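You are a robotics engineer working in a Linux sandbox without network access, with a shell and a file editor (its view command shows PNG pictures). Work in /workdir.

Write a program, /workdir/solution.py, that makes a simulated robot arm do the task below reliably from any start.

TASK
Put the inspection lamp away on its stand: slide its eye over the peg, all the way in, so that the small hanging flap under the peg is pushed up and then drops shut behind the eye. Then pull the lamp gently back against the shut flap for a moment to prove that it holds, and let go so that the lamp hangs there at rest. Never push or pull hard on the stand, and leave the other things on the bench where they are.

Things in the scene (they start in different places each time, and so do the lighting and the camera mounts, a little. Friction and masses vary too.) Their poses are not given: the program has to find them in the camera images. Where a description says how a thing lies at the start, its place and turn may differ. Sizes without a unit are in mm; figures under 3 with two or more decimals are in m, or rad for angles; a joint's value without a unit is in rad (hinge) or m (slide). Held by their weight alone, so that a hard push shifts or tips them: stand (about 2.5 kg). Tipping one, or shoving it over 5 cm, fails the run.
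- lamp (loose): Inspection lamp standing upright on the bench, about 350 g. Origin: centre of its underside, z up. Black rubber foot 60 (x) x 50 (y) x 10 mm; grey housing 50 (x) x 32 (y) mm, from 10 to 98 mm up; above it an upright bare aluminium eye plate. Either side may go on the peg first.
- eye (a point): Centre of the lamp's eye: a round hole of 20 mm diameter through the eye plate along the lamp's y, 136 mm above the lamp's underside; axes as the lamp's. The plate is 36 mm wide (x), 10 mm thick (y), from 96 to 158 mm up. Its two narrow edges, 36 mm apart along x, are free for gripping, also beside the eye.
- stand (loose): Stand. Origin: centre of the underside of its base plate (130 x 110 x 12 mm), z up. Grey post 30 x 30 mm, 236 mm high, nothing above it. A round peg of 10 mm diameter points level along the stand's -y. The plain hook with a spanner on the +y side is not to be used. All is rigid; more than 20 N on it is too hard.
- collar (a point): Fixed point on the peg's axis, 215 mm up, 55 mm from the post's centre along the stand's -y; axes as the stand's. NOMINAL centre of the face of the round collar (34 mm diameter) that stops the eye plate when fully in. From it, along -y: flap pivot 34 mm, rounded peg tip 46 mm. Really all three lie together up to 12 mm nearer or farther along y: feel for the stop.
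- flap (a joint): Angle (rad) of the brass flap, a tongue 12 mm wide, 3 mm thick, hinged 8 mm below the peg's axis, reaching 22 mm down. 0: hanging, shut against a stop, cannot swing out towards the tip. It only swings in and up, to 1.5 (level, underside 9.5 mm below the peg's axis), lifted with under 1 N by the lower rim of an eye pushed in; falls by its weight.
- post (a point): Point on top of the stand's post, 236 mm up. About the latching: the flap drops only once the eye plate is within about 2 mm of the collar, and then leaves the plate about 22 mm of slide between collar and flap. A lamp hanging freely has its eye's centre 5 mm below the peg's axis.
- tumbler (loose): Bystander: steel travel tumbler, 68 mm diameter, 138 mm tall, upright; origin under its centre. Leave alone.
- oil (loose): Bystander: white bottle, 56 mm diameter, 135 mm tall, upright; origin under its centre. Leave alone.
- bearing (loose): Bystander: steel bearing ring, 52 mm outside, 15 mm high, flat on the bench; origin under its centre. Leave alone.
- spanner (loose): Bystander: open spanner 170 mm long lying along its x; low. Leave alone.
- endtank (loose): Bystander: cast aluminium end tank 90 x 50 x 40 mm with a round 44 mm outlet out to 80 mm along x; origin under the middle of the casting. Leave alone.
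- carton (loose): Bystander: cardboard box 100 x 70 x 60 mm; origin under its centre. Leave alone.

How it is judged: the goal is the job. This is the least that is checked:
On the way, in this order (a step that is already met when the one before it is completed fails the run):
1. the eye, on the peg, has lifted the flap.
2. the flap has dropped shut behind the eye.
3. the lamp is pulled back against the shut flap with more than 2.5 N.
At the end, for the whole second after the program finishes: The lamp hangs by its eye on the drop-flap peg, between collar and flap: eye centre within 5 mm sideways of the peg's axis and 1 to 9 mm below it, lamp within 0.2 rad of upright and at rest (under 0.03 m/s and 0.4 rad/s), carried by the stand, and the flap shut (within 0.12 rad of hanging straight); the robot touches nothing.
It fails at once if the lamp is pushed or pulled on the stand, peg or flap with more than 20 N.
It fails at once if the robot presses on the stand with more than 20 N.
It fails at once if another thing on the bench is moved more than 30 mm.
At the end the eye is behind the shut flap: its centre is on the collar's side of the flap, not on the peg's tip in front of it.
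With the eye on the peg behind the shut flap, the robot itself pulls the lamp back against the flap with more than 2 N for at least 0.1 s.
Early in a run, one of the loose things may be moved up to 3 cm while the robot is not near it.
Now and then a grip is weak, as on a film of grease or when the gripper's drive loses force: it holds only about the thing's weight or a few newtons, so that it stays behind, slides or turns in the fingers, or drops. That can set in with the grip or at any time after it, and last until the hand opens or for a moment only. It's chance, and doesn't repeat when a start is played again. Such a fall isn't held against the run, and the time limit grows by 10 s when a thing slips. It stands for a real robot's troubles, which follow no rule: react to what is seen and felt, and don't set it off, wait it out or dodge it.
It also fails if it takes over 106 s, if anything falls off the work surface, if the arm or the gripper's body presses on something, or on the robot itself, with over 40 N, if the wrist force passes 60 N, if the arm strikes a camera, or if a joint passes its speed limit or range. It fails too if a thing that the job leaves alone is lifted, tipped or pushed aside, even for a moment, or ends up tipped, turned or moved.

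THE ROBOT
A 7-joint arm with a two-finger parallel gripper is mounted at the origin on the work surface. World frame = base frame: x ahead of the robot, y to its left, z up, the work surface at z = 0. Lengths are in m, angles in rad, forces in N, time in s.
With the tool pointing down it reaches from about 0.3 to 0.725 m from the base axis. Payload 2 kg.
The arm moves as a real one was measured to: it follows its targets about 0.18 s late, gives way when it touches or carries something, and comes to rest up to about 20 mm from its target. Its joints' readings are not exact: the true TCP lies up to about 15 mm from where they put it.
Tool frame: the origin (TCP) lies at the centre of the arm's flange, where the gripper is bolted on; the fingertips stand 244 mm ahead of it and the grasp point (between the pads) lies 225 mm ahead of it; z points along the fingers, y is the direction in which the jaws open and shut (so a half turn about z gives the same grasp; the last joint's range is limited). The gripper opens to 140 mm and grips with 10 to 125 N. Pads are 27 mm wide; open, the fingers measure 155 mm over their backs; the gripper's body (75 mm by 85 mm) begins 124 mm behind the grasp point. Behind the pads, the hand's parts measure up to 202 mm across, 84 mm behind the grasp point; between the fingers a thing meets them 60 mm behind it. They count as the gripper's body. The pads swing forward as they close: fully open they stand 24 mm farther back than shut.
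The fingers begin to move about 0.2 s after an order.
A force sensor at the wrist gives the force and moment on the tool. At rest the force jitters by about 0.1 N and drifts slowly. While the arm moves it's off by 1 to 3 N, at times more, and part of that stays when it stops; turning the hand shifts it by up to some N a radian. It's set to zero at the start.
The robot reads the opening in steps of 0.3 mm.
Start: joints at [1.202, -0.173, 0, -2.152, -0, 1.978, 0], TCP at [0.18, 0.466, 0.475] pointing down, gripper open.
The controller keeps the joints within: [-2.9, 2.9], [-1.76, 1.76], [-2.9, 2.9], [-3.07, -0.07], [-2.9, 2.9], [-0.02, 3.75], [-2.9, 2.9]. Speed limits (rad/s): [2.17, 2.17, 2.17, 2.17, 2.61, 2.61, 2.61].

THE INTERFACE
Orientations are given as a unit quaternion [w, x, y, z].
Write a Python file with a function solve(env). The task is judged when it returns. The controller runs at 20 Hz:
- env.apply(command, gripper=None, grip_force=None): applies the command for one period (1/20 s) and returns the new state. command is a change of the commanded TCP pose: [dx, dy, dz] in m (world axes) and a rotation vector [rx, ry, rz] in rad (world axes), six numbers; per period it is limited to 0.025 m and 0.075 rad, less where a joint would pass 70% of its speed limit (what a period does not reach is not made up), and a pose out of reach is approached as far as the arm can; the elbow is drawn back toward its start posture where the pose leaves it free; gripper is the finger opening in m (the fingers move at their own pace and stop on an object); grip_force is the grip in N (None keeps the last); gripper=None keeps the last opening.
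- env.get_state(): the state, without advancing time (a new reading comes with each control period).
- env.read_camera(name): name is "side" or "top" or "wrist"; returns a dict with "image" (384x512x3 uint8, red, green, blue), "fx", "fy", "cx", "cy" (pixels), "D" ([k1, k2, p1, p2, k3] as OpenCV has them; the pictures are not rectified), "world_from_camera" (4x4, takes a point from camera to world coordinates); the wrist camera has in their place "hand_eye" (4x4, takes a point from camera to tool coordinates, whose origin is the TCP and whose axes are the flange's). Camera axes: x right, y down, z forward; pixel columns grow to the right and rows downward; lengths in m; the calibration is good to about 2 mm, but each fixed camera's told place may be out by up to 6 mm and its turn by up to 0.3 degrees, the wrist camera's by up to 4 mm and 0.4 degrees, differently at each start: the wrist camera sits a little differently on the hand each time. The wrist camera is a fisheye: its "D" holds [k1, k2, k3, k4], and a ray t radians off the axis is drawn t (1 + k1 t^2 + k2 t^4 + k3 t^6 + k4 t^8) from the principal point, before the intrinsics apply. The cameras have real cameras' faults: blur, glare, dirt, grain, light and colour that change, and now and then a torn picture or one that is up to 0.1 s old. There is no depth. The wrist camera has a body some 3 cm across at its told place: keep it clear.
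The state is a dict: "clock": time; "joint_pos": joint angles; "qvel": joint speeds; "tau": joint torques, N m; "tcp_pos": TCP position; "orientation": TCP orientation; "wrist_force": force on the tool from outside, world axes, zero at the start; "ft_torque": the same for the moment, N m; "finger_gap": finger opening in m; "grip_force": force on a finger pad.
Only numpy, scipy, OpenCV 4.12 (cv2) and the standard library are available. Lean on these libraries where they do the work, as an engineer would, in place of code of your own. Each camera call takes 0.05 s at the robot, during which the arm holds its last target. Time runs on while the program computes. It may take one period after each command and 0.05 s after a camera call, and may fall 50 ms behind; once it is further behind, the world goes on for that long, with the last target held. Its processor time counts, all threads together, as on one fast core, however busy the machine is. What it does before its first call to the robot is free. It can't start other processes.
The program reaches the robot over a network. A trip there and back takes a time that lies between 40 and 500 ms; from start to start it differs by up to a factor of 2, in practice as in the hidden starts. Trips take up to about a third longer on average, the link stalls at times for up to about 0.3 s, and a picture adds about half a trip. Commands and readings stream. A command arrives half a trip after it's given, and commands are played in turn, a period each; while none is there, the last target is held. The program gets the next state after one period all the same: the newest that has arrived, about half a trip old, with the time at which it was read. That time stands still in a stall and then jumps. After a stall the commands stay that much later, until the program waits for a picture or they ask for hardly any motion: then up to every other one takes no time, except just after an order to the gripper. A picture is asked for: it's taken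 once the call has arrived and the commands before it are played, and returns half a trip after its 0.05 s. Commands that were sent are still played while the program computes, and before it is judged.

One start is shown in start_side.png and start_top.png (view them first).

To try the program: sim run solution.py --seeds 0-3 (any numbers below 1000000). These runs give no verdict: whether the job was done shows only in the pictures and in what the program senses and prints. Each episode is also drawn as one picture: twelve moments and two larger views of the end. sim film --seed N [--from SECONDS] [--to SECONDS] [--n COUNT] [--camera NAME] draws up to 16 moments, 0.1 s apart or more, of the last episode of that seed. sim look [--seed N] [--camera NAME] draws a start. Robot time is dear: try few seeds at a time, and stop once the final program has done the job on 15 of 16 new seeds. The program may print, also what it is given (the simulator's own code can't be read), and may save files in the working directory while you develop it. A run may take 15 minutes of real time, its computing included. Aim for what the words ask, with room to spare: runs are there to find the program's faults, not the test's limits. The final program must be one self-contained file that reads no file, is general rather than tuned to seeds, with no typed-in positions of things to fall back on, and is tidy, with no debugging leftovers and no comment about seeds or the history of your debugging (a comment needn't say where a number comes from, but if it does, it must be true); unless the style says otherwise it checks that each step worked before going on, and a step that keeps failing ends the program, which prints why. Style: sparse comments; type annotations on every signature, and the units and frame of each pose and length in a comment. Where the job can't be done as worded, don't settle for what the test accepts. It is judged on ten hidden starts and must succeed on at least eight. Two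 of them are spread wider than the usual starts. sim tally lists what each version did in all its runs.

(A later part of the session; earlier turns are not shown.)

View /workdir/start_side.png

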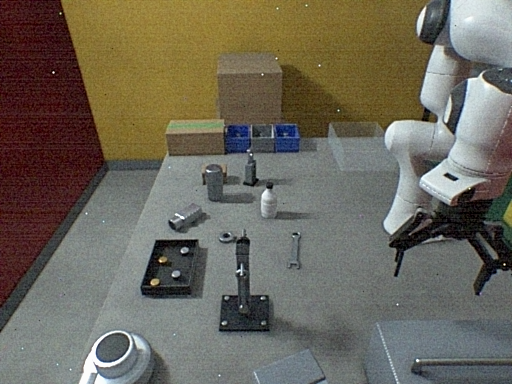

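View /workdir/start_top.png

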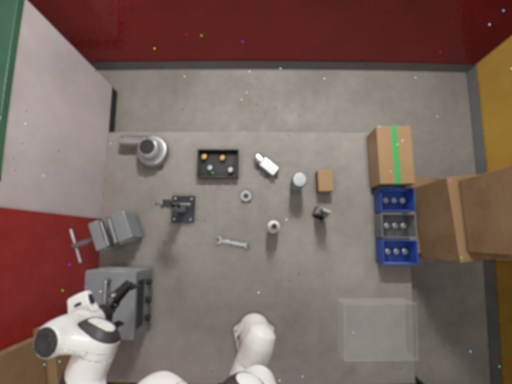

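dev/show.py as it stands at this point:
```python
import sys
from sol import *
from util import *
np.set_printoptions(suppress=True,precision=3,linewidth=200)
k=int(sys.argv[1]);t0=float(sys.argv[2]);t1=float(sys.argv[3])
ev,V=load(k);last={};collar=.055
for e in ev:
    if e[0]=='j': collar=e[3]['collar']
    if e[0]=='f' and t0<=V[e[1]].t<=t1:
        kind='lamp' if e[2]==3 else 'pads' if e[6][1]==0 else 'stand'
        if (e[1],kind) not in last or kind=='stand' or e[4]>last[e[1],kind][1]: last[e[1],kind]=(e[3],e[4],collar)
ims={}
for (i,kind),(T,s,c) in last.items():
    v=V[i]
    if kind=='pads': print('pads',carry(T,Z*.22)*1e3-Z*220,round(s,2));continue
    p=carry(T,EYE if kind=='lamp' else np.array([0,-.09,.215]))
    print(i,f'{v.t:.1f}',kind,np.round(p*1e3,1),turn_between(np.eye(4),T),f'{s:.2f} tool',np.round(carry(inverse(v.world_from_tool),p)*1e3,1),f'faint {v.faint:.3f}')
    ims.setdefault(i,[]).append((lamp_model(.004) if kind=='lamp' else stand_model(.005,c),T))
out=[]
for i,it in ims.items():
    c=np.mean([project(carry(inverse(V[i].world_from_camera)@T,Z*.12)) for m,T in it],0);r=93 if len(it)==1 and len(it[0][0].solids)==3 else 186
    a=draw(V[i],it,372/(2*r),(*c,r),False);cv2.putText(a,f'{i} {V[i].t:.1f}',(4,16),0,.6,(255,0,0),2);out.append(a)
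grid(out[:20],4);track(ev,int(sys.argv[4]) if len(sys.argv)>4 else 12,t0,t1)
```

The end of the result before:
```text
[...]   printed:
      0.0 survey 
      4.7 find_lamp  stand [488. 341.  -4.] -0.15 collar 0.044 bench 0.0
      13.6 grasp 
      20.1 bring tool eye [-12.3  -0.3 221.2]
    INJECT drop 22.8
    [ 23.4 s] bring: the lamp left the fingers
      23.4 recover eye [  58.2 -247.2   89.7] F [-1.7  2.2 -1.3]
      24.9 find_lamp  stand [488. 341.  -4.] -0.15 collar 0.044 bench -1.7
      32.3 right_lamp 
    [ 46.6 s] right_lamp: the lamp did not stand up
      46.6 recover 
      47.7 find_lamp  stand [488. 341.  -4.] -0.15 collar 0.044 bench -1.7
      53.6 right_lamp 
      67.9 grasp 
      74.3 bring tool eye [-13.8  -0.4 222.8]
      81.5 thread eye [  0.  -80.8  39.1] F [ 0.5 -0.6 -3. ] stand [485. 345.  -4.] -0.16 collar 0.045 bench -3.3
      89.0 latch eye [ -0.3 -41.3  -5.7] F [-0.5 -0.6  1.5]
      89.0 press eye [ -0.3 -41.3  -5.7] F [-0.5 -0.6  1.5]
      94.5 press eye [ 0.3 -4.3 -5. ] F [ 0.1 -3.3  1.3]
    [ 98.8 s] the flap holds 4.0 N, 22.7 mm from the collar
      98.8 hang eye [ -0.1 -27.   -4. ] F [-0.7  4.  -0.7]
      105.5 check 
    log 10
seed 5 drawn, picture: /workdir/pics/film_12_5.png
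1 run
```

```bash
cd /workdir/dev; python3 show.py 9 0 40; cp m.png m3.png; python3 show.py 9 69 106; cp m.png m4.png; cp m2.png m5.png; python3 show.py 9 33 49 >/dev/null
```

View /workdir/dev/m3.png

View /workdir/dev/m4.png

View /workdir/dev/m2.png

```text
pads [ 1.779  2.723 -0.934] 0.72
1 5.0 stand [409.1  85.4 217. ] [-0.022 -0.    -0.323] 0.58 tool [-209.6  146.9  330.2] faint 0.030
pads [ 2.076  2.729 -1.1  ] 0.62
2 7.9 stand [407.1  84.9 217.4] [-0.015 -0.014 -0.322] 0.61 tool [-215.9  269.6  329.5] faint 0.030
pads [ 1.802  2.732 -1.013] 0.7
3 10.8 stand [408.5  79.9 215.5] [-0.003  0.008 -0.321] 0.45 tool [-238.    20.5  332.3] faint 0.030
pads [ 1.718  2.738 -0.997] 0.71
4 14.1 stand [408.4  83.8 218.4] [-0.01  -0.007 -0.321] 0.67 tool [-97.5 168.7 351.3] faint 0.030
pads [ 1.803  2.702 -1.127] 0.67
5 17.9 lamp [ 535.7 -128.7  138.7] [0.007 0.027 3.024] 0.75 tool [-37.6  -1.6 439.1] faint 0.030
6 21.9 lamp [ 538.6 -125.   137.6] [-0.022  0.001 -0.113] 0.74 tool [ 13.6  -1.9 383.9] faint 0.030
7 24.0 lamp [ 539.2 -123.   134.7] [-0.019  0.004 -0.11 ] 0.73 tool [-16.1   0.4 283.1] faint 0.030
8 26.3 lamp [ 539.6 -122.   133.4] [-0.016  0.004 -0.111] 0.68 tool [-14.7  -0.5 222.8] faint 0.030
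9 27.7 lamp [ 539.6 -121.7  134.1] [-0.016  0.004 -0.107] 0.66 tool [-13.1   0.5 222.4] faint 0.030
10 29.9 lamp [ 541.1 -121.3  156.4] [-0.016 -0.002 -0.106] 0.65 tool [-13.    0.1 223. ] faint 0.030
11 33.3 lamp [382.1   5.  305.6] [ 0.181 -0.048 -0.314] 0.69 tool [-12.9   0.  223.1] faint 0.030
11 33.3 stand [405.8  88.2 212.1] [-0.012  0.002 -0.317] 0.70 tool [-81.2   5.5 330.4] faint 0.030
20 74.8 stand [414.2  72.8 213.1] [-0.01  -0.    -0.201] 0.69 tool [ 18.5  -0.8 286.8] faint 0.030
20 74.8 lamp [418.5  99.6 207.7] [-0.013 -0.01  -0.199] 0.54 tool [ -8.6   0.2 292.2] faint 0.030
21 76.4 lamp [418.7  99.6 207.7] [-0.013 -0.012 -0.198] 0.53 tool [-14.5   0.8 286.4] faint 0.030
22 78.8 lamp [418.4 102.6 207.4] [ 0.063 -0.018 -0.191] 0.56 tool [-15.2   0.6 223.8] faint 0.030
23 80.2 lamp [418.4 104.4 207.3] [ 0.113 -0.024 -0.19 ] 0.54 tool [-13.9   1.5 224. ] faint 0.030
24 81.6 lamp [418.2 105.6 207.6] [ 0.166 -0.029 -0.183] 0.53 tool [-13.1   1.  223.2] faint 0.030
25 82.9 lamp [417.5 107.2 208.4] [ 0.218 -0.039 -0.18 ] 0.50 tool [-13.4   1.1 222.6] faint 0.030
26 85.9 stand [413.1  74.2 213.2] [-0.016  0.005 -0.201] 0.71 tool [ 24.   -1.8 294.1] faint 0.030
26 85.9 lamp [417.4  99.9 207.6] [-0.011 -0.004 -0.206] 0.61 tool [ -0.1  -1.3 305.6] faint 0.030
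27 88.0 lamp [419.6 101.2 207.6] [ 0.067 -0.014 -0.202] 0.57 tool [ -9.    0.6 282.6] faint 0.030
28 90.3 lamp [418.4 104.6 207.5] [ 0.144 -0.022 -0.176] 0.51 tool [-14.7   1.1 222.6] faint 0.030
29 91.7 lamp [418.2 107.  208. ] [ 0.217 -0.029 -0.176] 0.51 tool [-13.8   1.  223.3] faint 0.030
30 93.0 lamp [418.1 108.1 208.3] [ 0.268 -0.035 -0.167] 0.48 tool [-12.8   0.5 223.3] faint 0.030
31 94.4 lamp [417.8 109.2 208.9] [ 0.313 -0.038 -0.175] 0.48 tool [-12.7   0.6 222.7] faint 0.030
32 103.8 stand [412.7  74.9 213.1] [-0.016  0.004 -0.201] 0.65 tool [ 36.5   1.3 276.6] faint 0.030
32 103.8 lamp [417.8  99.1 207.9] [-0.011  0.02  -0.2  ] 0.65 tool [ 14.3   0.2 288.7] faint 0.030
```

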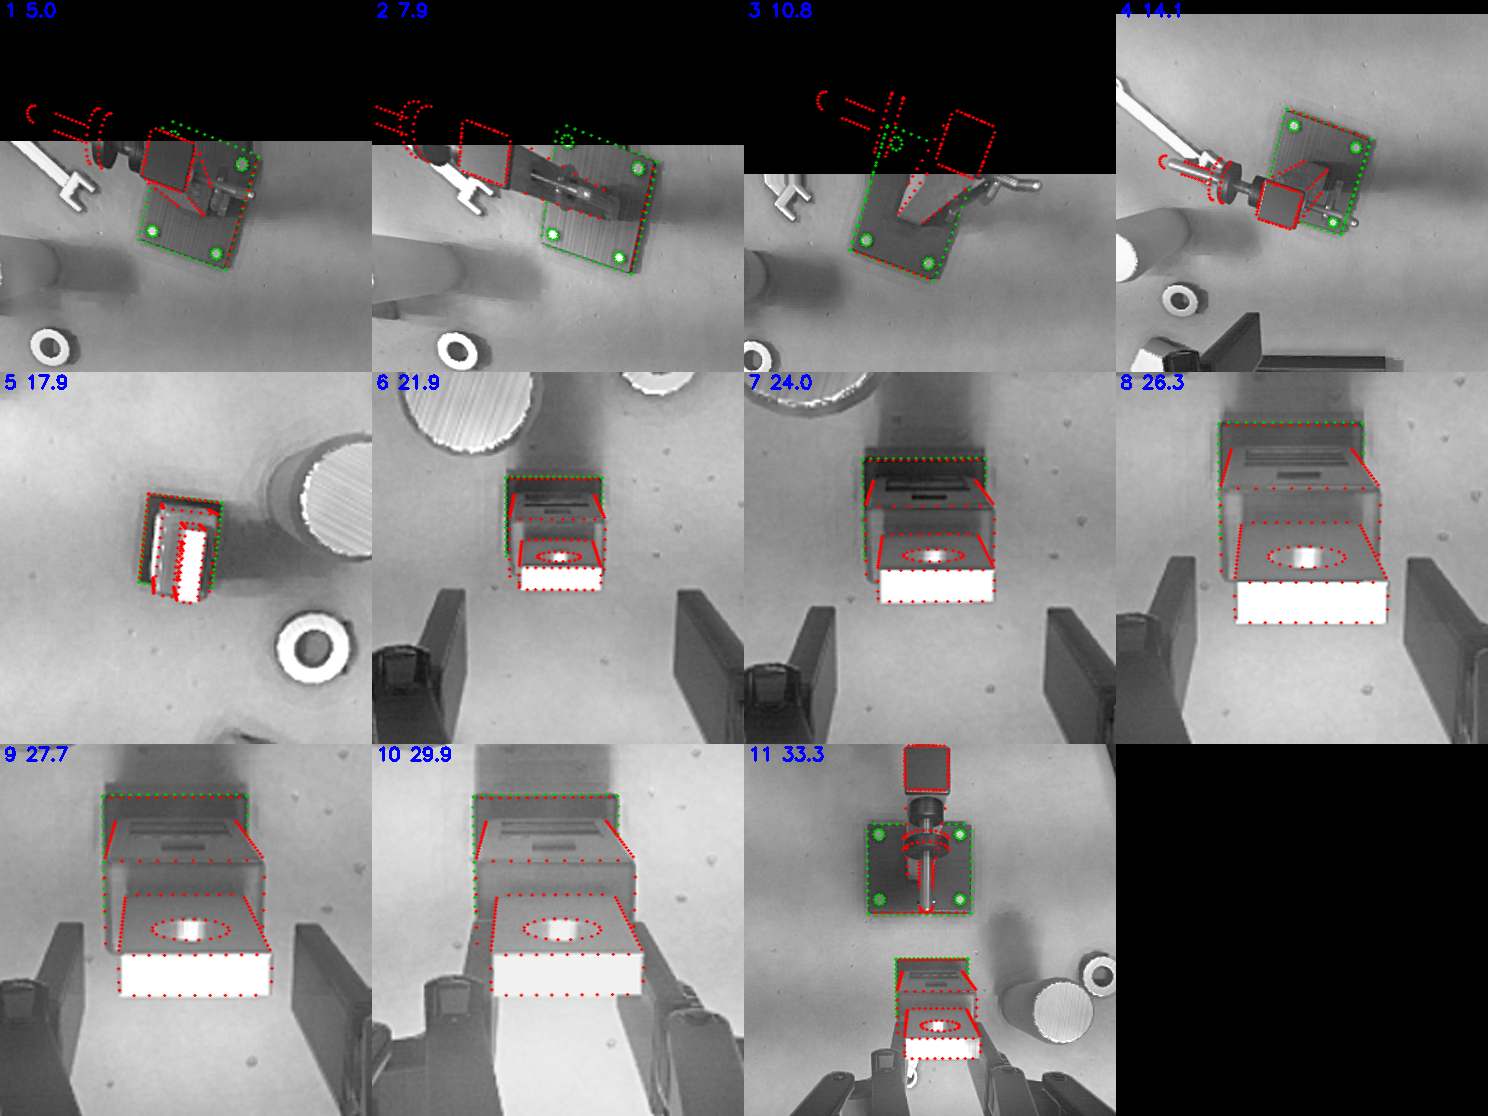

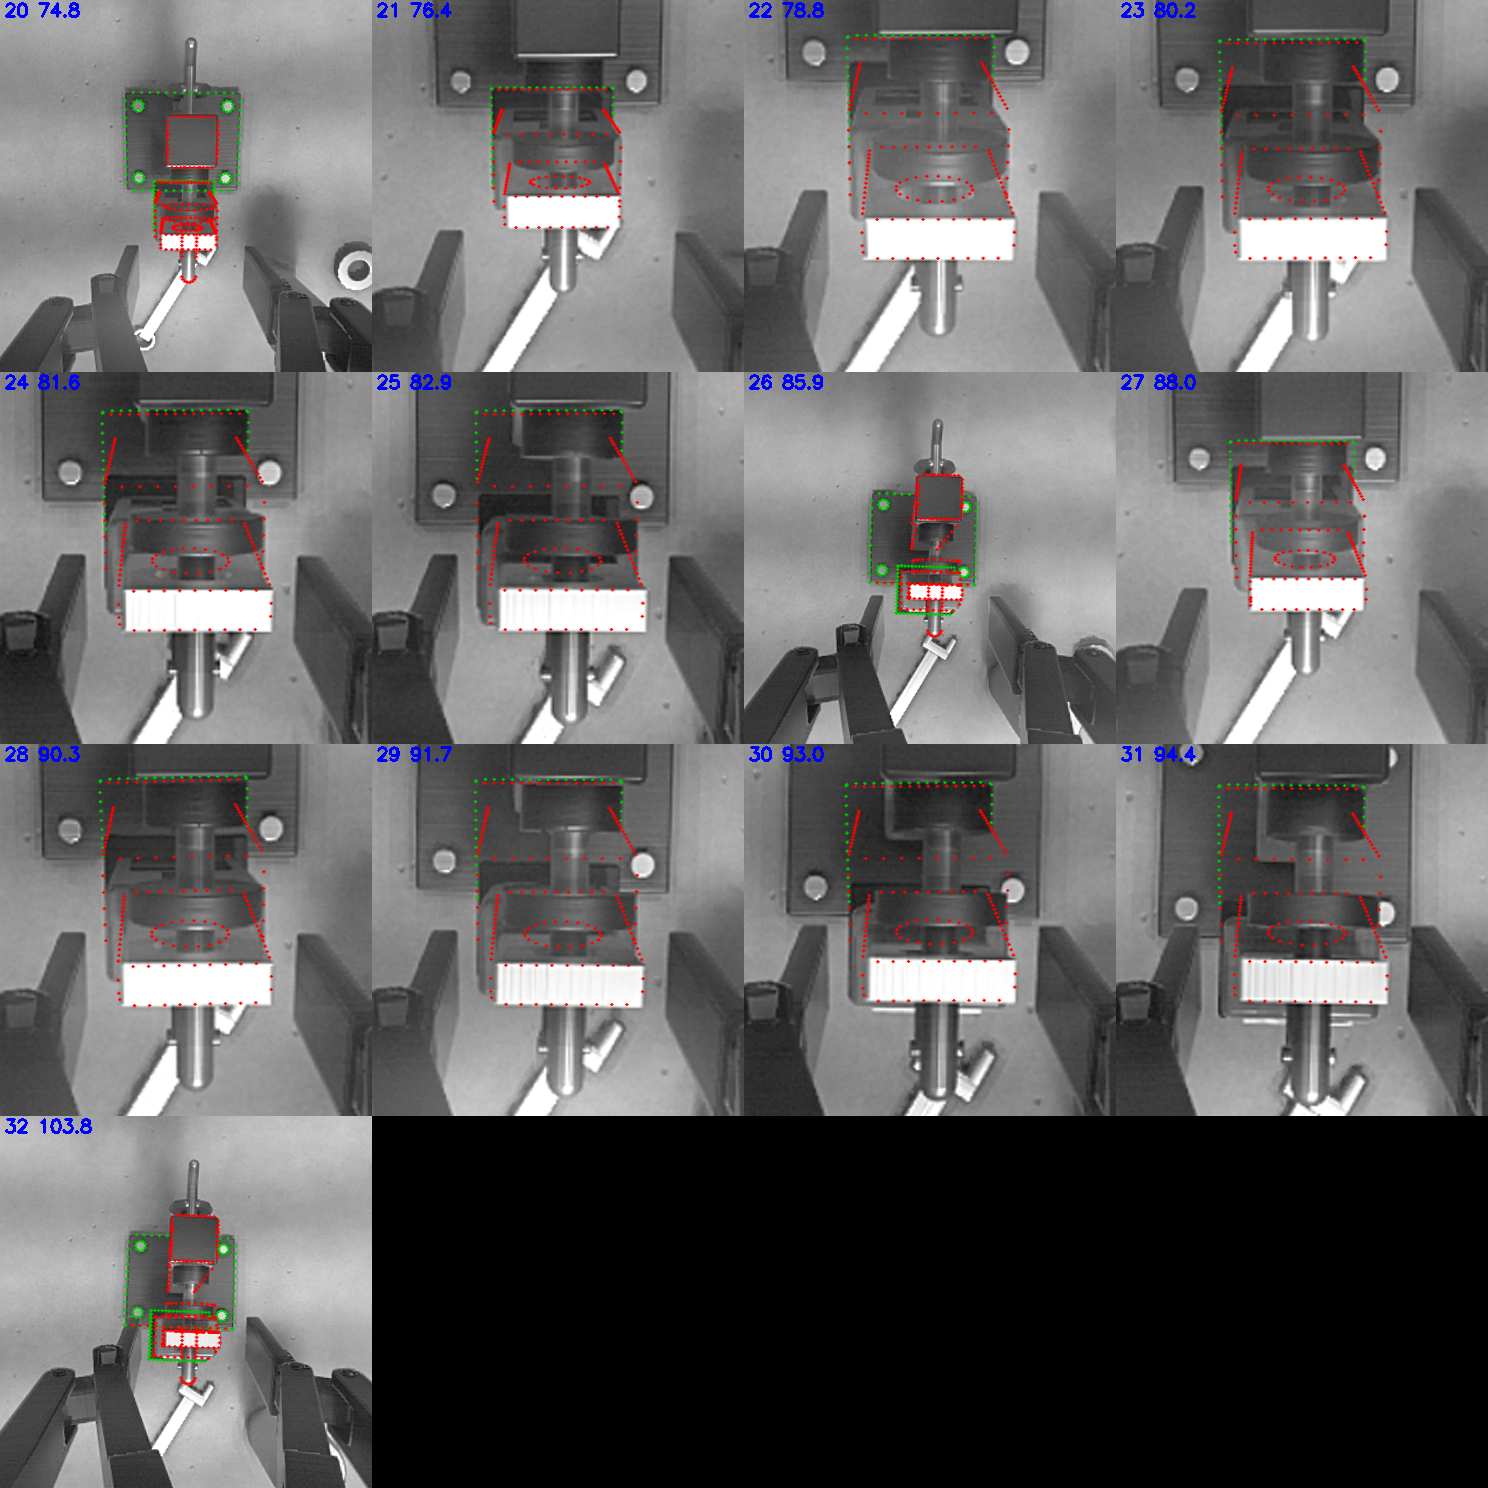

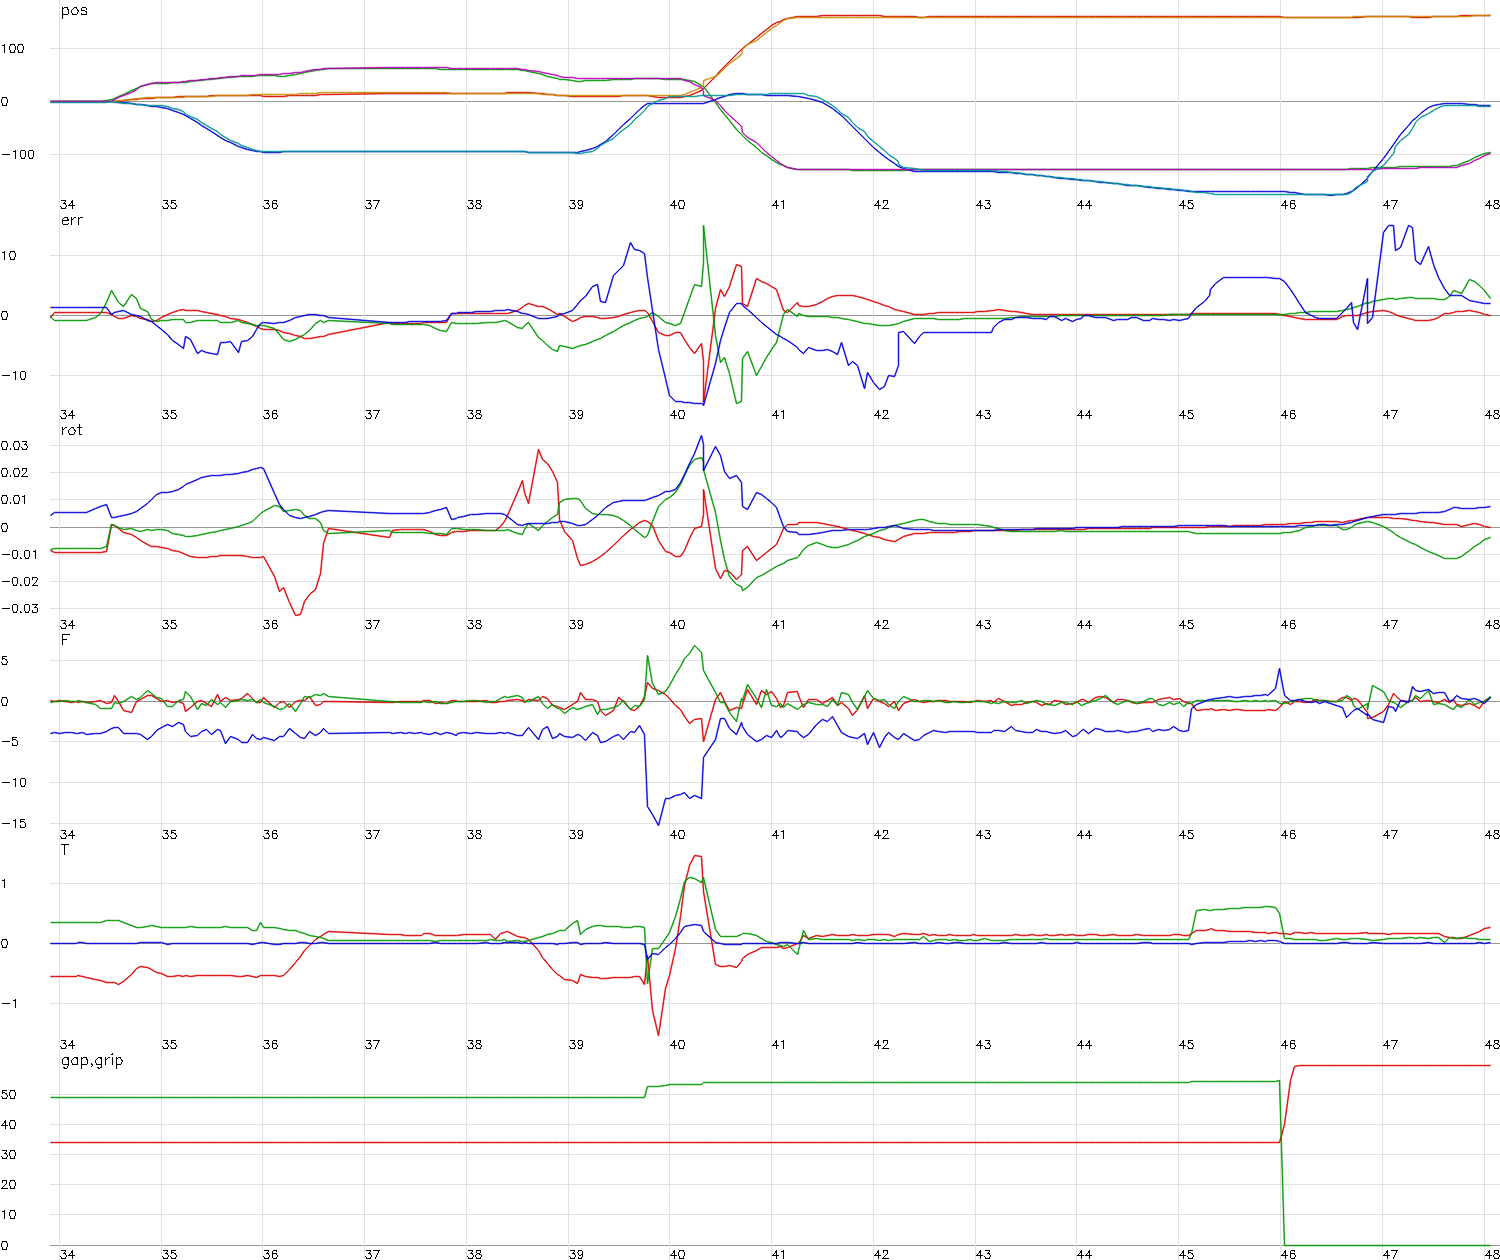

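```bash
cd /workdir/dev; python3 show.py 10 28 68;  cp m2.png m5.png; python3 show.py 8 28 62 ; cd ..; sim film --seed 5 --from 36 --to 46 --n 16 --camera wrist
```

View /workdir/dev/m5.png

```text
7 28.2 lamp [379.5 233.8  14.3] [-0.835 -1.567 -0.807] 0.74 tool [-123.  -140.5  544.8] faint 0.030
8 32.3 lamp [374.3 235.6  11.3] [-0.882 -1.541 -0.775] 0.78 tool [ -4.4   2.4 533.2] faint 0.030
9 35.3 lamp [377.8 240.1   5. ] [-0.833 -1.6   -0.786] 0.68 tool [  1.3  -6.8 290.6] faint 0.030
10 46.6 lamp [424.1 125.2 133.9] [-0.002 -0.007  1.625] 0.30 tool [ -9.6 -44.7 384.8] faint 0.030
11 49.4 lamp [442.  147.1  18. ] [-0.827 -1.498 -0.917] 0.71 tool [-54.9 -49.  541.5] faint 0.030
12 53.6 lamp [442.1 147.6  16.3] [-0.889 -1.443 -0.863] 0.78 tool [  4.6   1.9 533.9] faint 0.030
13 56.8 lamp [441.6 151.5  18.4] [-0.876 -1.478 -0.862] 0.59 tool [  9.    0.8 284.9] faint 0.030
14 67.9 lamp [535.4 -48.1 130.2] [-0.012  0.021  2.015] 0.74 tool [  9.   54.4 389.5] faint 0.030
8 32.8 lamp [561.  291.1   1.1] [0.411 2.088 1.915] 0.77 tool [  1.6  -6.5 536.4] faint 0.030
9 36.1 lamp [560.2 291.7   7.3] [0.4   2.093 1.918] 0.78 tool [  3.1   4.6 279.9] faint 0.030
10 52.1 lamp [496.7 136.6 132.6] [-0.018 -0.005 -0.423] 0.70 tool [ 20.5  -1.2 381.8] faint 0.030
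11 54.5 lamp [496.1 139.  132.6] [-0.018 -0.004 -0.414] 0.71 tool [-18.7   1.2 286.8] faint 0.030
12 57.0 lamp [495.4 141.  132.3] [-0.019 -0.006 -0.408] 0.68 tool [-13.7   1.2 222.4] faint 0.030
13 58.6 lamp [495.4 141.1 132.8] [-0.019 -0.007 -0.41 ] 0.71 tool [-11.3   1.  222.7] faint 0.030
14 61.0 lamp [497.2 140.5 156.2] [-0.016 -0.014 -0.41 ] 0.68 tool [-11.2   0.3 223.3] faint 0.030
picture: /workdir/pics/part_0_5.png
```

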